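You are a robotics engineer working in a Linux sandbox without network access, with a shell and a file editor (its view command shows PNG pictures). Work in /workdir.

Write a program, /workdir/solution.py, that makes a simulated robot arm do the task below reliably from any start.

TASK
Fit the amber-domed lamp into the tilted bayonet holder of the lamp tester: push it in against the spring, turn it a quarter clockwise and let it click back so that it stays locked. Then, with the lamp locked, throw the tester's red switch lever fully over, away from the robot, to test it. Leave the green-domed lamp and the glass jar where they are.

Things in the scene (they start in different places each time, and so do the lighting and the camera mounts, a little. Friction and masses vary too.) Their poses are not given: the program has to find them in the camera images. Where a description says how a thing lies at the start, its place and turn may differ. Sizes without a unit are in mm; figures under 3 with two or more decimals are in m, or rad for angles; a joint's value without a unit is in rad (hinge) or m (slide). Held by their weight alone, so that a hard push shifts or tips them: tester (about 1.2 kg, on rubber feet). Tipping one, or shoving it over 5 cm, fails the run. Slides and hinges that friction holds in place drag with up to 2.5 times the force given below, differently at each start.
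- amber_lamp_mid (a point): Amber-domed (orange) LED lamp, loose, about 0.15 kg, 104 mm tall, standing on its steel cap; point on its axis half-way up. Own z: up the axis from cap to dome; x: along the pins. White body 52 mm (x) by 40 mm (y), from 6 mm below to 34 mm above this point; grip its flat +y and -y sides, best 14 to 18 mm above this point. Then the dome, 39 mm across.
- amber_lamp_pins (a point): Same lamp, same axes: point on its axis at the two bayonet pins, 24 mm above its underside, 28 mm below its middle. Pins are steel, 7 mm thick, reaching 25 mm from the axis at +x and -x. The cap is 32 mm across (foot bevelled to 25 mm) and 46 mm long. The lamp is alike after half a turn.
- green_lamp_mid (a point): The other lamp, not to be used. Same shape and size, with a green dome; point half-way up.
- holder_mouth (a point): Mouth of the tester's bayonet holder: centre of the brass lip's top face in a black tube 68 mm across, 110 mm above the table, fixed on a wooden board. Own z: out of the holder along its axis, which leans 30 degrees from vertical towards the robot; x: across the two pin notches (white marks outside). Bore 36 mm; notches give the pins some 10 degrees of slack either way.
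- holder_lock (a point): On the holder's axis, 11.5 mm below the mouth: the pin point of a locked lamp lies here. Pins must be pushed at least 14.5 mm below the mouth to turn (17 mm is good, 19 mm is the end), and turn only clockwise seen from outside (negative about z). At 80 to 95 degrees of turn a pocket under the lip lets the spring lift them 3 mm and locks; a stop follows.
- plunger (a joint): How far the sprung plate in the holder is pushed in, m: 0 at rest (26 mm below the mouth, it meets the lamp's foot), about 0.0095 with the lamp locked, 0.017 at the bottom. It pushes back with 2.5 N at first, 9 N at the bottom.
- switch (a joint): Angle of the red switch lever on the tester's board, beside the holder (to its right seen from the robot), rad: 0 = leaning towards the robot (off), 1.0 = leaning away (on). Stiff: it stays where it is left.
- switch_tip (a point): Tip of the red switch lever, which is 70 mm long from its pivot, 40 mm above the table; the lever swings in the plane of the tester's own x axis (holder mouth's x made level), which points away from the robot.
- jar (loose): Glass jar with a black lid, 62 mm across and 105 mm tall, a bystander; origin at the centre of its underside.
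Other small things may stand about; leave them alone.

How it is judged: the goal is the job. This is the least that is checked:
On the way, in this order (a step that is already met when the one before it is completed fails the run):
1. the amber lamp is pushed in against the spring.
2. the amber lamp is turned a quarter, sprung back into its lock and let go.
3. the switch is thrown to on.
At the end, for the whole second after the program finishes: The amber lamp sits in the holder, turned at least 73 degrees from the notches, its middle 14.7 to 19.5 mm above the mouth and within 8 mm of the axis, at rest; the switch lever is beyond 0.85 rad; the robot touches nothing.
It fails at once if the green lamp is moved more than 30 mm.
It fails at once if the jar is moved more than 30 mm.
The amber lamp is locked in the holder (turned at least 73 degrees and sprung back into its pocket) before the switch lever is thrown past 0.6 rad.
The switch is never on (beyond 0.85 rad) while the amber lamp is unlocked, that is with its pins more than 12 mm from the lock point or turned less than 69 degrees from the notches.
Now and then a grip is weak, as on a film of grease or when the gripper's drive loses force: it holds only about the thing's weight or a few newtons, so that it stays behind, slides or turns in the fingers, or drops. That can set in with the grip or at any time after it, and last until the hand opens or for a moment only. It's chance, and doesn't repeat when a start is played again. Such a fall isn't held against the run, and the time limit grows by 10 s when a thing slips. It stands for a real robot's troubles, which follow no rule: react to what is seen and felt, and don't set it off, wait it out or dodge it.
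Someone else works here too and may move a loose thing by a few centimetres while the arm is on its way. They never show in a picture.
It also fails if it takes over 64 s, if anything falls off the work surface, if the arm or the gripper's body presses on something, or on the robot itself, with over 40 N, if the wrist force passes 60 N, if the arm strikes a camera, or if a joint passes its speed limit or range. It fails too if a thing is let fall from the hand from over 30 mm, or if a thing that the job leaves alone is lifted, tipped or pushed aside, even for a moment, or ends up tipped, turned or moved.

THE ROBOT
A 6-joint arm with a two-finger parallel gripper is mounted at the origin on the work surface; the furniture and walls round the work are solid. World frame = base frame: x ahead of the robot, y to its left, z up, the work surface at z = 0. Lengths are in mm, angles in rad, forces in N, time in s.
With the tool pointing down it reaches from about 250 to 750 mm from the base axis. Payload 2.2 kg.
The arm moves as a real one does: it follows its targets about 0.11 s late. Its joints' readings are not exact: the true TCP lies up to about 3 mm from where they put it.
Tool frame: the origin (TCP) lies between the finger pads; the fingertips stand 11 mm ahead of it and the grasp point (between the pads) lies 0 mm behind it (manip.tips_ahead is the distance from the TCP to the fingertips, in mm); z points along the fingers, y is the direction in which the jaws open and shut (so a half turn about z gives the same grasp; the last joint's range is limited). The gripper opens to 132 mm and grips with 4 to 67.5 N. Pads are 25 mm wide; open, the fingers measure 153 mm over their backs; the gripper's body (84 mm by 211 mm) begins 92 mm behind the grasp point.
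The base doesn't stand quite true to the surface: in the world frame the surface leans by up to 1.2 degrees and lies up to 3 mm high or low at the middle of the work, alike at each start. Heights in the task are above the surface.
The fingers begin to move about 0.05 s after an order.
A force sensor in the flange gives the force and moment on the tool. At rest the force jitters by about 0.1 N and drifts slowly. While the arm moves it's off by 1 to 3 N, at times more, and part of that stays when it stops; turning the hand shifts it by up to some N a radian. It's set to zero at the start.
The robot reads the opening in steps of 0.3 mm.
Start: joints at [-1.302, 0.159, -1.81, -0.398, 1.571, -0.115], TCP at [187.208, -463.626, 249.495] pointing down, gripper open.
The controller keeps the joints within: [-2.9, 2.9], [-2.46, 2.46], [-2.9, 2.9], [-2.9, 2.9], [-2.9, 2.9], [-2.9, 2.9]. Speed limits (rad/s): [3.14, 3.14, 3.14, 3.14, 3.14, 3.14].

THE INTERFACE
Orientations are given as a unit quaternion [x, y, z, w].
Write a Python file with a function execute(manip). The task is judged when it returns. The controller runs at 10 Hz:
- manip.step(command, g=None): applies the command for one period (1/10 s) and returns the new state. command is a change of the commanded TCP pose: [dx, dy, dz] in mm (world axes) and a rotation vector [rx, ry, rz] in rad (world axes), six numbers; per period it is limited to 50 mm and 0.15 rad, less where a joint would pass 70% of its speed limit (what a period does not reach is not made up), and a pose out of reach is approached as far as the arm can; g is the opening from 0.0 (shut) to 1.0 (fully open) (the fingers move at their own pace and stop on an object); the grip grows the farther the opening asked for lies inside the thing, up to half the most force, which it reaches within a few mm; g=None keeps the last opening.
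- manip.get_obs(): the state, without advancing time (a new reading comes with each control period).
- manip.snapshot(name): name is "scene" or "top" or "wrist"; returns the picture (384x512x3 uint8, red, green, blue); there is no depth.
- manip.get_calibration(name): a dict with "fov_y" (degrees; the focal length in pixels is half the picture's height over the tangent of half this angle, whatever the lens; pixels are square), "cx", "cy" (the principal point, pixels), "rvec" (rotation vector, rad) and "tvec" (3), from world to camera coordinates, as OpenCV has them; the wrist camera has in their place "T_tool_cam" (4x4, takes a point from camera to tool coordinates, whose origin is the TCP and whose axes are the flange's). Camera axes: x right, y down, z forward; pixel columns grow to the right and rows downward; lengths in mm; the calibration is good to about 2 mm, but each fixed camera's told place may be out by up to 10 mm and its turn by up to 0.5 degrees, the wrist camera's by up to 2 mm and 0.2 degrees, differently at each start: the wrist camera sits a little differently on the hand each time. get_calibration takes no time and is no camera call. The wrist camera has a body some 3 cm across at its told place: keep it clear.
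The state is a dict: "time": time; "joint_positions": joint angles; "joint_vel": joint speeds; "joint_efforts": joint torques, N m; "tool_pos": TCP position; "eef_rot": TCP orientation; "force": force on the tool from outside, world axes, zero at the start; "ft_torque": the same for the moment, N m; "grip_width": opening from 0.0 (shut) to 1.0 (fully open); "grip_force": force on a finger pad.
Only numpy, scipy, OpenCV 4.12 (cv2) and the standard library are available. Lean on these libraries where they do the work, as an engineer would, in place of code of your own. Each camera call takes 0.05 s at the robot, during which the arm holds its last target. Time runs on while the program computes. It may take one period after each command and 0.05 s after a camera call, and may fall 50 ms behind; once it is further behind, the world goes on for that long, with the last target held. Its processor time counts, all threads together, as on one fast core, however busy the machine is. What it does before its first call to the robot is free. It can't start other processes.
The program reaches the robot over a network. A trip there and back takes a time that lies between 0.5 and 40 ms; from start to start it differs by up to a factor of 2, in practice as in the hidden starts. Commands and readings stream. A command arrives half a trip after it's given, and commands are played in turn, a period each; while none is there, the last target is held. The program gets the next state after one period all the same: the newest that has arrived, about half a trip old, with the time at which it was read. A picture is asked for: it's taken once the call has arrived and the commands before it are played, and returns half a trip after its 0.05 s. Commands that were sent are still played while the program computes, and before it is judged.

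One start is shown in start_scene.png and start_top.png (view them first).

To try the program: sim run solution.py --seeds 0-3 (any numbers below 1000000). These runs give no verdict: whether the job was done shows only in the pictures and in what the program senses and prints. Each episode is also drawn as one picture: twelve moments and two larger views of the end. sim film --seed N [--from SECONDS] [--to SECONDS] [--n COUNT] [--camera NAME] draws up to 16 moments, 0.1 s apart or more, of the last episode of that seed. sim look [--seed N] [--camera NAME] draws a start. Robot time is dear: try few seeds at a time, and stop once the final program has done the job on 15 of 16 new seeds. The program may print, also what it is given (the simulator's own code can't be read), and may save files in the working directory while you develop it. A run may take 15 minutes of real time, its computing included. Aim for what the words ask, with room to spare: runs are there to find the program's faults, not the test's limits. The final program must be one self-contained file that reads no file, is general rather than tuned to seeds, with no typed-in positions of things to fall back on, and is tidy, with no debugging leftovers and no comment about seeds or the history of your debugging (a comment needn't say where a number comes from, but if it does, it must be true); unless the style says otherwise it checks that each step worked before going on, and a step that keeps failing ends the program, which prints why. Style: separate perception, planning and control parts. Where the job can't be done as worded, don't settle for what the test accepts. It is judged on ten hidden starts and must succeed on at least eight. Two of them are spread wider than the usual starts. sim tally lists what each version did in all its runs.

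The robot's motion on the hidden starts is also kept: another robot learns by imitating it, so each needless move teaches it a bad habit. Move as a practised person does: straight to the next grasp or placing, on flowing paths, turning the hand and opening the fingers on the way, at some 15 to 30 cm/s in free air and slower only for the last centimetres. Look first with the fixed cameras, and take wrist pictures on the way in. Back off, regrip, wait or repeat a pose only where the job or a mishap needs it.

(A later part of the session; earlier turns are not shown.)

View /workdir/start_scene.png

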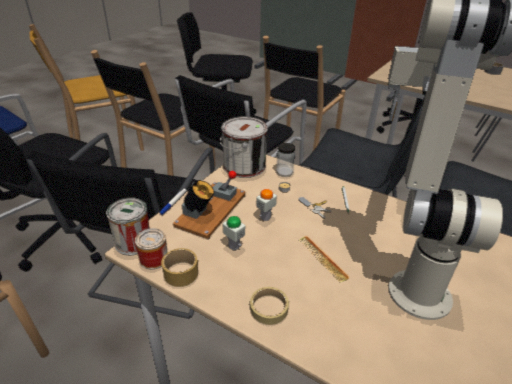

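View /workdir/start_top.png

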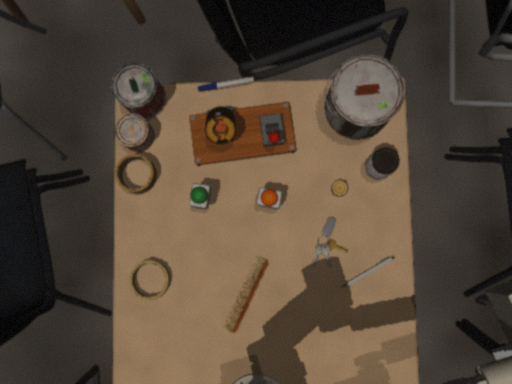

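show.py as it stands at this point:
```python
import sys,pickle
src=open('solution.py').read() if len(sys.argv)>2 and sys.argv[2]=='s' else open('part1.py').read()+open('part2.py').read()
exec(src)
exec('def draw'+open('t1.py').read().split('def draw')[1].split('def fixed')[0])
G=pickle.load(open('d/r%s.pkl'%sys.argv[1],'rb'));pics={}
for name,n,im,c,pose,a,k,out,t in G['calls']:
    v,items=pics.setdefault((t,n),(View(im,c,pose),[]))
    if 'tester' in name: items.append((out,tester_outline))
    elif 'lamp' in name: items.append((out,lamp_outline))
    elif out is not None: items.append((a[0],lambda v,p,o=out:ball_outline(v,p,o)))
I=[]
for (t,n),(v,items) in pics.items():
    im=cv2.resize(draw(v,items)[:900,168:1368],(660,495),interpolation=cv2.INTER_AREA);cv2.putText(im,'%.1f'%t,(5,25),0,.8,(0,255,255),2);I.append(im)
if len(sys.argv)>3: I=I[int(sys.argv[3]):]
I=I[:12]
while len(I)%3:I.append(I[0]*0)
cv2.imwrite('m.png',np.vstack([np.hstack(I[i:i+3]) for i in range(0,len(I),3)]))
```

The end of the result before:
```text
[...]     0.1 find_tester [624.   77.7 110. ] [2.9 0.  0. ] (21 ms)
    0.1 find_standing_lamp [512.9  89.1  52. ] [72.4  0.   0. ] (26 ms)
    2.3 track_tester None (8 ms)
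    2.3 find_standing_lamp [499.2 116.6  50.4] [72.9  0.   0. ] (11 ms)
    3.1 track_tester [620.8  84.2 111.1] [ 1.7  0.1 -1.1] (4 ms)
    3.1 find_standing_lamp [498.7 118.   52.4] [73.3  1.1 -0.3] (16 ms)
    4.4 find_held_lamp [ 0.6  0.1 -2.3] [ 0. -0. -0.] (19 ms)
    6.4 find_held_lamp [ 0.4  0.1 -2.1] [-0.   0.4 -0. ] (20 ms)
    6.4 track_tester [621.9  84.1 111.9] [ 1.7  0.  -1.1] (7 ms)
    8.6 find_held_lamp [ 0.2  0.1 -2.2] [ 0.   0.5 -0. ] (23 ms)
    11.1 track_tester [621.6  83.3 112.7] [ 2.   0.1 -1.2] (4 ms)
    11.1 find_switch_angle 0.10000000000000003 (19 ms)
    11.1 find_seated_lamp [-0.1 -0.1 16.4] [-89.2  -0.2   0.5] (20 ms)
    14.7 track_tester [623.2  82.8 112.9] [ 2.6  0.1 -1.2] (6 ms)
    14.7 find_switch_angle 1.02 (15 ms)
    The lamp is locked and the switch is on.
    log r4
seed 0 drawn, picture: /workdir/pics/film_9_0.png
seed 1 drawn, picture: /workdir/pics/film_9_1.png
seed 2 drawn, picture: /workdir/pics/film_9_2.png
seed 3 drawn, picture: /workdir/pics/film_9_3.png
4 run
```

```bash
cd /workdir; cat > g.py <<'E'
import pickle,sys
G=pickle.load(open('d/r%s.pkl'%sys.argv[1],'rb'));print('\n'.join(G['guide'][int(sys.argv[2]) if len(sys.argv)>2 else 0:]))
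E
python3 g.py 6 8; python3 g.py 4 -7; python3 g.py 5 -7; python3 - <<'E'
import pickle,numpy as np
G=pickle.load(open('d/r6.pkl','rb'))
for c,g,o in G['steps'][22:62]+G['steps'][-55:]: print(round(o['time'],2),c[:3].round(1),round(np.linalg.norm(c[3:]),2),o['tool_pos'].round(1),o['force'].round(1),round(o['grip_width']*132))
E
python3 show.py 6
```

View /workdir/m.png

```text
t 8.6 cmd 7.0 -0 is 1.8 xy [0.  0.1] aside [0. 0.] F [ 0.  -0.4 -0. ] tz -0.03 w 39.8 gf 33.6
t 8.7 cmd 11.0 -0 is 5.7 xy [0.2 0.1] aside [0. 0.] F [-0.4  0.3  1.3] tz -0.03 w 39.8 gf 33.6
t 8.8 cmd 14.6 -0 is 9.3 xy [0.6 0.2] aside [0. 0.] F [-0.3 -0.5  4.9] tz -0.02 w 39.8 gf 33.6
t 8.9 cmd 16.0 -0 is 12.9 xy [0.5 0.2] aside [0. 0.] F [-0.4  0.7  4.9] tz -0.03 w 39.8 gf 33.6
t 9.0 cmd 17.0 -0 is 15.2 xy [0.5 0.2] aside [0. 0.] F [-1.   0.4  6.4] tz -0.03 w 39.8 gf 33.6
t 9.1 cmd 17.0 -0 is 16.4 xy [0.5 0.2] aside [0. 0.] F [-0.2  0.4  6.7] tz -0.04 w 39.8 gf 33.6
t 9.3 cmd 17.0 1 is 16.9 xy [0.4 0.2] aside [0. 0.] F [0.7 0.8 7.2] tz -0.03 w 39.8 gf 33.6
t 9.4 cmd 17.0 4 is 16.9 xy [0.4 0.1] aside [0. 0.] F [0.2 1.  7.8] tz -0.02 w 39.8 gf 33.6
t 9.5 cmd 17.0 8 is 17.1 xy [0.4 0. ] aside [0. 0.] F [-0.3 -0.7  7.2] tz -0.03 w 39.8 gf 33.6
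t 9.6 cmd 17.0 15 is 17.1 xy [ 0.4 -0. ] aside [0. 0.] F [ 0.3 -0.1  7.2] tz -0.01 w 39.8 gf 33.6
t 9.7 cmd 17.0 22 is 17.1 xy [ 0.5 -0. ] aside [0. 0.] F [ 1.5 -0.6  6.7] tz -0.02 w 39.8 gf 33.6
t 9.8 cmd 17.0 30 is 17.1 xy [0.6 0. ] aside [0. 0.] F [-0.3 -0.2  6.2] tz -0.02 w 39.8 gf 33.6
t 9.9 cmd 17.0 37 is 17.2 xy [ 0.6 -0. ] aside [0. 0.] F [ 0.2 -0.8  3. ] tz -0.00 w 39.8 gf 33.6
t 10.0 cmd 17.0 45 is 17.2 xy [ 0.7 -0.1] aside [0. 0.] F [-0.3  1.1  5.8] tz -0.01 w 39.8 gf 33.6
t 10.1 cmd 17.0 52 is 17.2 xy [0.8 0. ] aside [0. 0.] F [ 0.3 -0.4  4.1] tz 0.01 w 39.8 gf 33.6
t 10.2 cmd 17.0 60 is 17.2 xy [1.  0.1] aside [0. 0.] F [-0.4 -0.1  4.4] tz 0.02 w 39.8 gf 33.6
t 10.3 cmd 17.0 67 is 17.2 xy [1.2 0.2] aside [0. 0.] F [0.1 0.3 1.9] tz 0.02 w 39.8 gf 33.6
t 10.4 cmd 17.0 74 is 17.1 xy [1.4 0.4] aside [0. 0.] F [0.  1.1 2.9] tz 0.02 w 39.8 gf 33.6
t 10.5 cmd 17.0 81 is 16.8 xy [1.3 0.4] aside [0. 0.] F [-0.2  1.2  6. ] tz 0.00 w 39.8 gf 33.6
t 10.6 cmd 17.0 85 is 16.6 xy [1.2 0.4] aside [0. 0.] F [-0.4  0.8  6.2] tz 0.02 w 39.8 gf 33.6
t 10.7 cmd 17.0 87 is 16.5 xy [1.1 0.3] aside [0. 0.] F [0.7 2.4 6.4] tz 0.02 w 39.8 gf 33.6
t 10.8 cmd 17.0 88 is 16.3 xy [1.1 0.2] aside [0. 0.] F [0.1 0.9 7. ] tz 0.01 w 39.8 gf 33.6
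t 10.9 cmd 17.0 88 is 16.2 xy [0.9 0.1] aside [0. 0.] F [1.5 0.2 6.8] tz 0.02 w 39.8 gf 33.6
t 11.0 cmd 15.9 88 is 16.4 xy [-0.1 -0.1] aside [0. 0.] F [1.8 0.3 7.1] tz 0.01 w 39.8 gf 33.6
t 11.1 cmd 14.8 88 is 16.5 xy [-0.9 -0.1] aside [0. 0.] F [2.4 2.1 7.4] tz 0.03 w 39.8 gf 33.7
t 11.2 cmd 13.6 88 is 16.5 xy [-1.2 -0. ] aside [0.1 0. ] F [4.  2.6 7.3] tz 0.03 w 39.8 gf 33.7
t 11.3 cmd 12.5 88 is 16.2 xy [-1.2 -0. ] aside [0.1 0. ] F [2.4 2.7 6.9] tz 0.01 w 39.8 gf 33.6
t 10.1 cmd 17.0 87 is 18.0 xy [-1.5 -0.7] aside [0. 0.] F [0.3 0.2 8.2] tz -0.01 w 39.8 gf 33.7
t 10.2 cmd 17.0 88 is 18.4 xy [-1.6 -0.7] aside [0. 0.] F [ 0.2 -0.4  9.1] tz -0.00 w 39.8 gf 33.7
t 10.3 cmd 17.0 88 is 18.6 xy [-1.6 -0.7] aside [0. 0.] F [ 0.2 -1.3  9.6] tz -0.01 w 39.8 gf 33.7
t 10.4 cmd 15.9 88 is 18.8 xy [-1.6 -0.6] aside [0. 0.] F [ 0.2 -0.5  9.3] tz -0.00 w 39.8 gf 33.7
t 10.5 cmd 14.8 88 is 18.3 xy [-1.5 -0.6] aside [0. 0.] F [-1.7 -0.4  9.2] tz -0.01 w 39.8 gf 33.7
t 10.6 cmd 13.6 88 is 17.1 xy [-1.1 -0.7] aside [0. 0.] F [-1.5  0.1  8.1] tz -0.03 w 39.8 gf 33.8
t 10.7 cmd 12.5 88 is 15.4 xy [-0.1 -0.7] aside [0. 0.] F [-2.  -0.5  7.1] tz -0.01 w 39.8 gf 33.8
t 9.7 cmd 17.0 87 is 15.3 xy [1.7 1.2] aside [0. 0.] F [ 1.5 -2.2  6.7] tz -0.06 w 39.8 gf 33.7
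t 9.8 cmd 17.0 88 is 15.2 xy [1.7 1.1] aside [0. 0.] F [ 1.2 -1.7  8. ] tz -0.06 w 39.8 gf 33.7
t 9.9 cmd 17.0 88 is 15.2 xy [1.8 1.1] aside [0. 0.] F [ 0.6 -2.2  7. ] tz -0.06 w 39.8 gf 33.7
t 10.0 cmd 15.9 88 is 15.2 xy [1.8 1.1] aside [0. 0.] F [ 0.6 -2.   6.9] tz -0.06 w 39.8 gf 33.7
t 10.1 cmd 14.8 88 is 15.2 xy [1.6 1.1] aside [0. 0.] F [ 3.  -2.4  6.9] tz -0.09 w 39.8 gf 33.6
t 10.2 cmd 13.6 88 is 15.2 xy [1.3 1. ] aside [ 0.3 -0.1] F [ 5.7 -3.9  7.7] tz -0.11 w 39.8 gf 33.6
t 10.3 cmd 12.5 88 is 14.9 xy [1.  0.7] aside [ 0.6 -0.1] F [ 4.8 -3.3  5.7] tz -0.08 w 39.8 gf 33.6
2.42 [ 9.9 27.1 -2.5] 0.1 [379.1  67.8 199.1] [-4.2  4.7  0.3] 132
2.52 [ 9.9 27.1 -2.5] 0.1 [389.2  94.7 196.7] [-2.4  3.2  0.7] 132
2.69 [ 3.8 23.1 -3.4] 0.1 [401.6 130.6 193. ] [-3.1  2.4 -0.3] 130
2.79 [ 6.3 24.5 -3. ] 0.1 [405.  147.9 190.8] [-3.4  2.6 -2.7] 108
2.89 [ 8.  21.9 -2.1] 0.08 [410.6 170.6 188.3] [-5.4  4.8 -1. ] 81
2.99 [ 5.5 15.1 -4.2] 0.05 [417.9 192.9 186. ] [-2.3  3.3  0.6] 66
3.09 [ 3.   8.3 -9. ] 0.03 [424.3 210.4 182.5] [-2.9  5.1  0.5] 64
3.19 [  0.7   1.8 -13.9] 0.01 [428.4 221.3 175.2] [-3.8  3.8  0.8] 64
3.29 [  0.    0.  -19.3] 0.0 [433.  227.  165.7] [-2.4  3.2  0.9] 64
3.48 [ 7.1 -3.5  0. ] 0.0 [432.2 227.4 141.9] [-5.   3.  -1.1] 64
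3.58 [ 9.3 -4.6  0. ] 0.0 [434.  226.8 138.6] [-4.6  4.3 -0.1] 64
3.67 [ 0.6 -0.3 -3.1] 0.0 [443.3 224.  138.9] [-3.5  1.9  0.9] 64
3.77 [ 0.   0.  -9.2] 0.0 [447.9 221.7 136.6] [-5.   3.7  0.6] 64
3.88 [  0.    0.  -15.3] 0.0 [452.1 221.9 131.6] [-3.5  4.   2.3] 64
3.98 [  0.    0.  -19.1] 0.0 [453.1 221.9 119. ] [-3.4  4.4  0.7] 64
4.08 [  0.    0.  -14.2] 0.0 [452.6 221.7 101.2] [-1.8  3.  -0.7] 64
4.17 [ 0.   0.  -8.1] 0.0 [451.8 221.3  84.9] [-6.   3.8 -0.3] 64
4.28 [ 0.   0.  -2.1] 0.0 [451.4 221.1  74.2] [-2.7  3.7 -0.2] 64
4.38 [0. 0. 0.] 0.0 [450.9 220.8  69.5] [-3.5  3.5 -0. ] 62
4.47 [0. 0. 0.] 0.0 [450.6 220.6  68.5] [-5.1  4.2  2.2] 41
4.58 [0. 0. 0.] 0.0 [450.6 220.4  68.5] [-2.9  4.9  1.7] 40
4.67 [0.  0.  3.1] 0.0 [450.5 220.4  68.5] [-3.   4.5  2.7] 40
4.78 [0.  0.  9.4] 0.0 [450.  220.   68.5] [-0.7  4.   0.5] 40
4.88 [ 0.   0.  15.6] 0.0 [445.5 218.2  71.9] [-3.   2.8 -3. ] 40
5.06 [ 0.   0.  21.9] 0.0 [446.9 218.7  92.1] [-3.6  3.3 -3. ] 40
5.16 [ 0.  0. 25.] 0.0 [445.6 218.2 105.7] [-4.4  2.6 -3.2] 40
5.26 [ 0.   0.  24.6] 0.0 [446.5 218.6 128.9] [-2.5  3.7 -1.2] 40
5.36 [ 0.   0.  19.7] 0.0 [447.5 218.9 154.1] [-3.8  4.3 -1.8] 40
5.46 [ 0.9 -1.2 13.5] 0.02 [448.2 219.2 175.9] [-4.3  3.  -1.4] 40
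5.56 [ 2.6 -3.5  7.3] 0.05 [449.3 218.2 191.9] [-5.3  5.2 -0.1] 40
5.66 [ 4.3 -5.8  1.5] 0.08 [451.6 215.3 201.9] [-4.4  3.7 -2.4] 40
5.76 [ 6.  -8.2  0.3] 0.11 [457.2 210.9 208.2] [-2.2  3.2  0.4] 40
5.86 [ 6.8 -9.4  0.3] 0.13 [462.5 203.5 209. ] [-4.   1.9 -1.3] 40
5.96 [ 6.8 -9.4  0.3] 0.13 [468.6 194.4 208.7] [-4.7  4.6 -2.2] 40
6.06 [ 6.8 -9.4  0.3] 0.13 [475.2 185.3 209. ] [-3.6  3.2 -0.1] 40
6.16 [ 6.8 -9.4  0.3] 0.13 [482.1 176.2 211. ] [-2.3  4.4 -1.6] 40
6.26 [ 6.8 -9.4  0.3] 0.13 [489.4 166.9 213.9] [-2.4  1.3 -0.6] 40
6.36 [ 6.8 -9.4  0.3] 0.13 [496.2 157.5 214.5] [-3.3  5.1 -1.7] 40
6.46 [ 6.8 -9.4  0.3] 0.13 [503.  148.  214.7] [-1.8  4.3 -0.6] 40
6.56 [ 6.8 -9.3  0.3] 0.13 [509.9 138.6 215. ] [ 0.1  2.7 -2. ] 40
9.71 [-0.1 -0.1 -0. ] 0.13 [573.   99.1 139.8] [-2.8  1.4  6. ] 40
9.81 [-0.2 -0.1 -0.1] 0.13 [573.1  99.  139.9] [-3.9  1.6  4.8] 40
9.91 [-0.2 -0.1 -0.1] 0.13 [573.1  98.8 139.8] [-1.9  0.3  2.4] 40
10.01 [-0.3 -0.1 -0.1] 0.13 [573.1  98.6 139.8] [-3.5  2.1  4.6] 40
10.11 [-0.3 -0.1 -0.1] 0.13 [573.2  98.5 139.8] [-2.5 -0.1  3.4] 40
10.21 [-0.4 -0.1 -0.1] 0.13 [573.2  98.4 139.8] [-3.3  0.   3.3] 40
10.31 [-0.4 -0.1 -0.1] 0.13 [573.2  98.4 139.9] [-1.7 -0.3  1.3] 40
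10.41 [-0.5 -0.1 -0.2] 0.13 [573.2  98.4 140. ] [-2.3  0.3  2.1] 40
10.51 [-0.5 -0.1 -0.2] 0.11 [572.9  98.4 140.1] [-4.3  0.4  4.6] 40
10.61 [-0.4 -0.1 -0.3] 0.08 [572.6  98.3 140.2] [-4.8 -0.1  4.5] 40
10.71 [-0.2 -0.1 -0.3] 0.04 [572.3  98.3 140.2] [-3.9  1.1  5.2] 40
10.81 [-0.  -0.1 -0.1] 0.01 [572.1  98.2 140.3] [-5.  -0.3  5.4] 40
10.91 [ 0.  -0.1  0. ] 0.0 [571.8  98.2 140.2] [-3.9 -1.2  5.9] 40
11.01 [-0.6  0.1  1. ] 0.0 [571.   98.1 139.6] [-3.8 -1.1  6.2] 40
11.11 [-0.4  0.1  1. ] 0.0 [570.4  98.2 139.1] [-3.1  0.6  6.8] 40
11.21 [-0.3  0.1  1.2] 0.0 [570.3  98.2 139. ] [-1.7  0.9  7.5] 40
11.31 [-0.4  0.1  1.6] 0.0 [570.1  98.3 139.3] [-2.8  1.1  6.4] 40
11.41 [-0.   0.   0.6] 0.0 [569.3  98.  139.9] [-1.3 -2.   1.6] 42
11.51 [0.5 0.  0.3] 0.0 [567.5  97.8 139.3] [-1.8 -1.4  0.5] 60
11.61 [-1.1  0.3  2.8] 0.0 [567.4  97.8 140.8] [-2.  -0.4  0. ] 63
11.79 [-4.1  0.9  7.8] 0.0 [566.6  97.3 145.4] [-0.8 -1.   1.1] 64
11.89 [-7.   1.5 12.8] 0.0 [563.5  96.5 150.3] [-1.1 -2.2 -0.2] 64
11.99 [-7.8  1.6 13.9] 0.0 [557.8  96.9 161.2] [-1.6 -1.4  1.4] 64
12.09 [-5.9 -2.3  9.2] 0.02 [550.7  98.3 174.6] [-2.8  0.1  0.9] 64
12.19 [-4.7 -9.8  4.2] 0.05 [544.   98.  185.2] [-1.1 -0.8  1.9] 64
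12.29 [ -4.1 -17.1   0.3] 0.08 [535.5  93.1 187.7] [-2.1 -0.6  0.7] 64
12.39 [ -5.7 -24.    0.1] 0.11 [530.   79.4 187.8] [-1.9  0.5  0.9] 62
12.49 [ -5.7 -24.3  -0.5] 0.12 [525.5  58.5 188.1] [-0.6 -3.   0.1] 40
12.59 [ -4.1 -17.4  -4.8] 0.08 [521.   34.9 189.3] [-1.3 -3.3 -0.5] 13
12.69 [ -2.5 -10.6  -9.8] 0.05 [517.2  15.1 188.9] [-0.7 -3.2  2. ] 1
12.79 [ -0.9  -3.7 -14.8] 0.02 [514.9   2.  184.7] [-0.2 -1.5  2.2] 1
12.89 [  0.   -0.  -18.7] 0.0 [513.3  -4.3 171.4] [-2.7 -0.3 -1.3] 1
12.99 [  0.    0.  -15.1] 0.0 [514.7  -6.2 155. ] [-0.1 -1.9  1. ] 1
13.09 [  0.    0.  -10.1] 0.0 [513.6  -6.3 138. ] [-0.8 -1.1 -0.4] 1
13.19 [ 0.  0. -5.] 0.0 [513.1  -6.2 125.7] [-0.6 -2.4 -1.3] 1
13.29 [ 6.1 -1.1 -2.3] 0.0 [513.8  -6.1 118.7] [-1.  -0.2  0.1] 1
13.39 [ 5.8 -1.   1.9] 0.0 [514.9  -6.6 112.7] [-1.7 -1.3 -1.9] 1
13.49 [ 6.5 -1.1  1.9] 0.0 [522.6  -8.1 113.6] [-5.7  0.2  5.1] 1
13.59 [ 6.5 -1.   1.4] 0.0 [530.4  -9.5 116.5] [-5.6 -1.5  2.6] 1
13.69 [ 6.  -0.9  0.6] 0.0 [537.3 -10.7 118.1] [-3.5 -0.9  2.6] 1
13.79 [ 5.8 -0.9  0. ] 0.0 [543.5 -11.8 118.7] [-3.4 -1.7  2.3] 1
13.89 [ 5.8 -0.9 -0.4] 0.0 [549.3 -12.8 118.7] [-3.7 -0.7  2.5] 1
13.99 [ 5.9 -0.9 -0.8] 0.0 [555.  -13.7 118.3] [-3.8 -1.   1.8] 1
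14.09 [ 5.9 -0.9 -1.3] 0.0 [560.9 -14.6 117.5] [-1.9 -1.5  2.2] 1
14.19 [ 5.7 -1.  -1.8] 0.0 [566.8 -15.5 116.4] [-3.2 -1.2  2.6] 1
14.29 [ 3.4 -0.6 -1.3] 0.0 [572.4 -16.4 114.8] [-2.6 -0.5  0.7] 1
14.39 [ 2.  -0.4 -0.9] 0.0 [576.4 -16.9 113.2] [-2.2 -1.6  1.5] 1
14.49 [ 1.6 -0.3 -0.7] 0.0 [578.8 -17.4 112.1] [-1.9 -1.2  1.6] 1
14.59 [ 1.6 -0.3 -0.7] 0.0 [580.4 -17.6 111.5] [-9.   0.5  8.2] 1
14.69 [-1.   0.2  2. ] 0.0 [581.8 -17.8 111.2] [-6.4 -0.1  6. ] 1
14.79 [-3.4  0.6  6.1] 0.0 [581.5 -17.8 110.9] [-1.9 -1.6  0.2] 1
14.89 [-5.5  1.1  9.8] 0.0 [579.9 -17.6 113.7] [-0.2 -0.9 -1.6] 1
14.99 [-5.5  1.1  9.7] 0.0 [576.5 -17.2 124.2] [-1.9 -1.9 -0.1] 1
15.09 [-3.3  0.6  5.9] 0.0 [570.6 -16.5 135. ] [-3.1 -0.5  0.5] 1
15.19 [-1.1  0.2  1.9] 0.0 [566.4 -16.  142.9] [-1.4 -0.4 -0. ] 1
```

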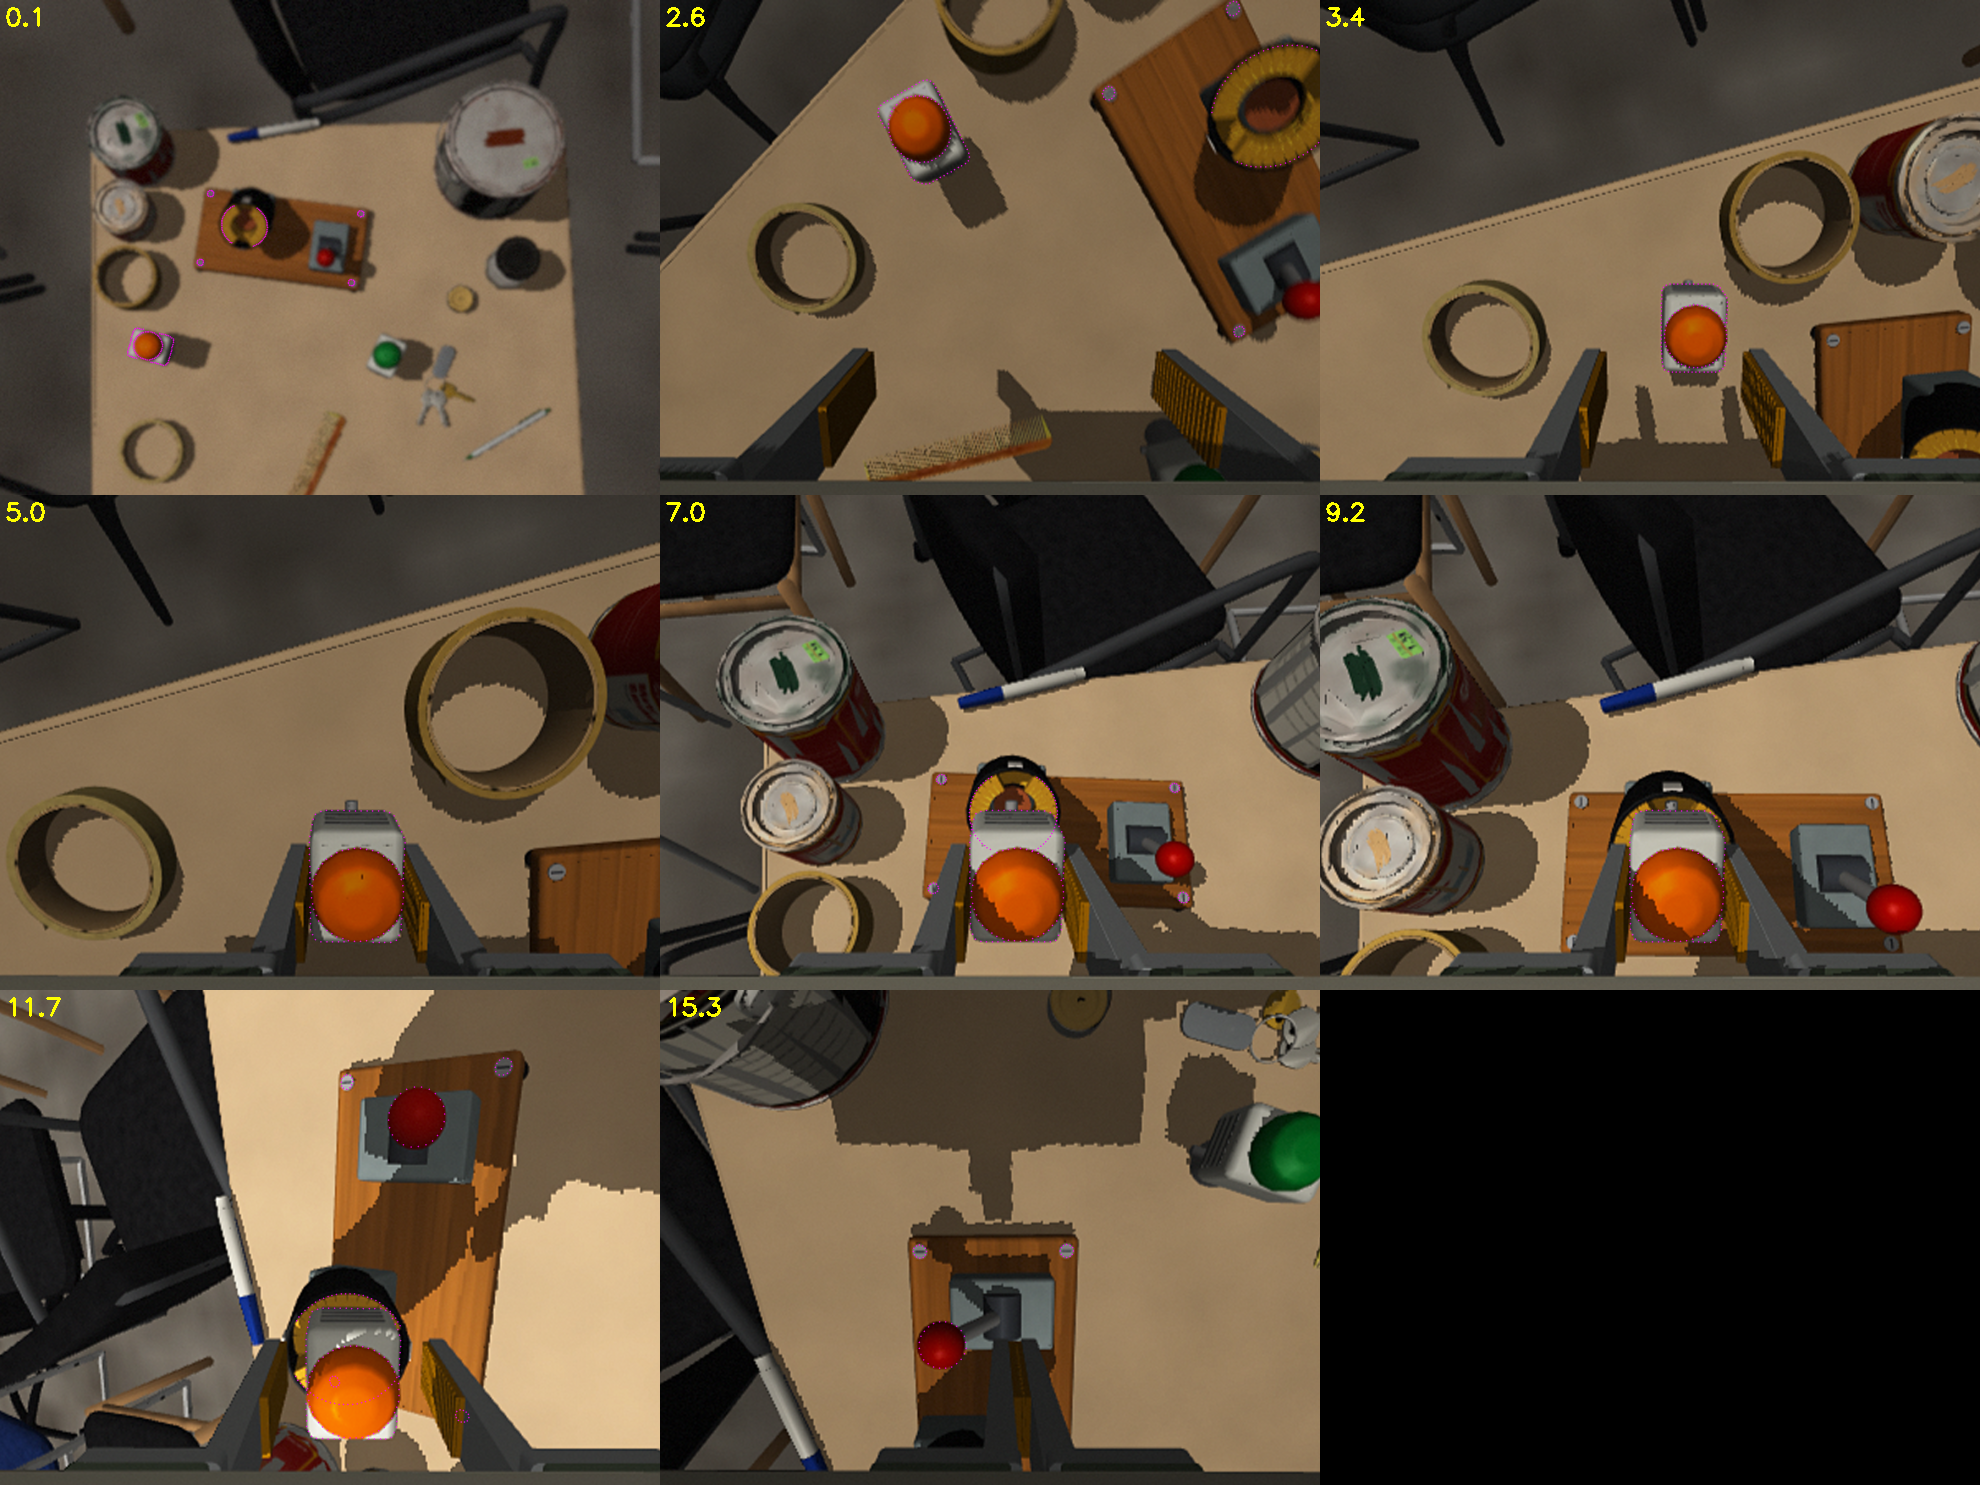

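```bash
cd /workdir; python3 - <<'E'
import pickle,numpy as np
from scipy.spatial.transform import Rotation as Rot
for r in (3,4,5,6):
  G=pickle.load(open('d/r%d.pkl'%r,'rb'));S=G['steps']
  p=S[0][2]['tool_pos'].copy();R=Rot.from_quat(S[0][2]['eef_rot']);print(r)
  for i,(c,g,o) in enumerate(S):
    p+=c[:3];R=Rot.from_rotvec(c[3:])*R
    v=np.abs(o['joint_vel'])/3.14
    if v.max()>.58: print('   fast',round(o['time'],1),v.round(2),c.round(2))
    elif i>3 and max(np.linalg.norm(S[j][0][:3]) for j in (i,i-1))<1.2 and i%2: print(round(o['time'],1),(p-o['tool_pos']).round(1),((R*Rot.from_quat(o['eef_rot']).inv()).as_rotvec()*57.3).round(1))
E
```

```text
3
3.9 [-1.   0.2 -2.4] [-0.1  0.3  0. ]
   fast 5.4 [0.01 0.06 0.22 0.59 0.11 0.23] [ 7.26 -4.29  0.34  0.   -0.1  -0.07]
8.2 [-0.7  0.2 -1.9] [ 0.5  0.2 -0.8]
8.4 [-1.   0.1 -1.9] [ 2.7 -0.3 -4.8]
8.6 [-1.2 -0.1 -2. ] [ 4.8 -0.8 -8.5]
8.8 [-1.5  0.5 -2.1] [ 5.1 -0.7 -9. ]
9.0 [-1.8  1.4 -1.7] [ 5.2 -0.8 -9. ]
9.2 [-1.7  2.3 -0. ] [ 5.2 -0.9 -8.9]
9.4 [-1.9  2.9  1.4] [ 4.5 -0.9 -7.8]
9.6 [-2.   3.4  1.4] [ 2.2 -0.4 -3.8]
9.8 [-1.9  3.9  1.2] [ 0.2  0.  -0.3]
10.4 [-1.2  0.9 -1.3] [0.1 0.1 0.1]
   fast 11.4 [0.21 0.14 0.21 0.66 0.13 0.15] [-7.14e+00 -2.44e+01 -5.70e-01  3.00e-02  1.10e-01 -1.00e-02]
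   fast 11.5 [0.2  0.07 0.23 0.59 0.1  0.15] [-5.12e+00 -1.75e+01 -4.90e+00  2.00e-02  8.00e-02 -1.00e-02]
4
3.9 [-1.1  0.6 -2. ] [-0.2  0.2 -0. ]
8.5 [-1.   2.2 -2.7] [-0.   0.3  0.1]
8.8 [-1.6  2.6 -2.4] [ 1.4  0.3 -2.4]
9.0 [-2.1  3.6 -2.5] [ 3.9  0.3 -6.7]
9.2 [-2.4  4.3 -2.7] [ 5.1  0.4 -8.6]
9.4 [-2.5  3.9 -2.8] [ 5.2  0.4 -8.7]
9.6 [-2.6  3.8 -3. ] [ 5.2  0.5 -8.7]
9.8 [-2.6  3.8 -2.9] [ 5.2  0.5 -8.6]
10.0 [-1.8  3.8 -1.6] [ 3.6  0.4 -5.8]
10.2 [-1.2  3.7  0.1] [ 1.   0.3 -1.4]
   fast 11.9 [0.14 0.06 0.28 0.67 0.02 0.11] [-1.470e+00 -2.603e+01 -4.700e-01 -0.000e+00  1.100e-01 -1.000e-02]
   fast 12.0 [0.13 0.   0.32 0.62 0.   0.1 ] [-1.060e+00 -1.881e+01 -4.650e+00 -0.000e+00  8.000e-02 -1.000e-02]
5
4.0 [-1.2  0.5 -2.4] [-0.   0.2  0. ]
   fast 5.5 [0.16 0.11 0.17 0.59 0.04 0.34] [ 19.13 -17.51   0.63   0.    -0.09   0.06]
8.3 [-0.8 -0.8 -2.5] [ 0.4  0.4 -0.8]
8.5 [-0.9 -1.9 -2.6] [ 2.5  0.7 -4.3]
8.7 [-1.6 -3.6 -3.2] [ 4.4  1.1 -7.7]
8.9 [-2.8 -5.1 -4.4] [ 4.7  1.2 -8.3]
9.1 [-3.8 -5.  -5. ] [ 4.7  1.4 -8.3]
9.3 [-3.8 -4.7 -4.9] [ 4.7  1.4 -8.3]
9.5 [-3.4 -4.4 -5. ] [ 4.2  1.3 -7.4]
9.7 [-3.3 -4.2 -5.2] [ 2.1  1.  -3.8]
9.9 [-3.3 -4.2 -5.3] [ 0.4  0.7 -0.8]
10.1 [-4.2 -4.3 -3.2] [ 0.2  0.7 -0.4]
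10.3 [-4.5 -4.1 -1.2] [ 0.2  0.7 -0.3]
10.5 [-0.8 -3.3  1.3] [ 0.2  0.1 -0.3]
   fast 11.4 [0.1  0.09 0.24 0.6  0.   0.09] [ 2.590e+00 -2.484e+01  1.000e-01 -2.000e-02  1.100e-01 -1.000e-02]
   fast 11.5 [0.11 0.03 0.33 0.68 0.04 0.1 ] [ 2.590e+00 -2.507e+01 -4.800e-01 -2.000e-02  1.100e-01 -1.000e-02]
   fast 11.6 [0.1  0.01 0.33 0.58 0.05 0.08] [ 1.870e+00 -1.797e+01 -4.840e+00 -1.000e-02  8.000e-02 -1.000e-02]
6
4.5 [-1.1 -0.3 -1.9] [-0.2  0.1 -0. ]
9.3 [-0.7  0.1 -1.9] [ 0.5  0.2 -0.8]
9.5 [-0.8  0.1 -1.9] [ 2.7 -0.3 -4.5]
9.7 [-1.2  0.1 -2. ] [ 4.7 -0.7 -8. ]
9.9 [-1.6  0.2 -2.1] [ 5.  -0.8 -8.5]
10.1 [-2.3  0.2 -2.3] [ 5.  -0.8 -8.5]
10.3 [-3.1  0.2 -2.6] [ 5.  -0.8 -8.5]
10.5 [-3.7 -0.  -3.3] [ 4.5 -0.6 -7.5]
10.7 [-3.7 -0.1 -3.9] [ 2.2 -0.1 -3.7]
10.9 [-3.3 -0.1 -4.1] [ 0.4  0.4 -0.5]
11.1 [-2.8  0.1 -1. ] [ 0.1  0.3 -0.1]
11.5 [-0.1  0.7  2.5] [ 0.1 -0.2  0. ]
   fast 12.5 [0.19 0.12 0.23 0.66 0.11 0.13] [-5.730e+00 -2.429e+01 -4.800e-01  2.000e-02  1.100e-01 -1.000e-02]
```

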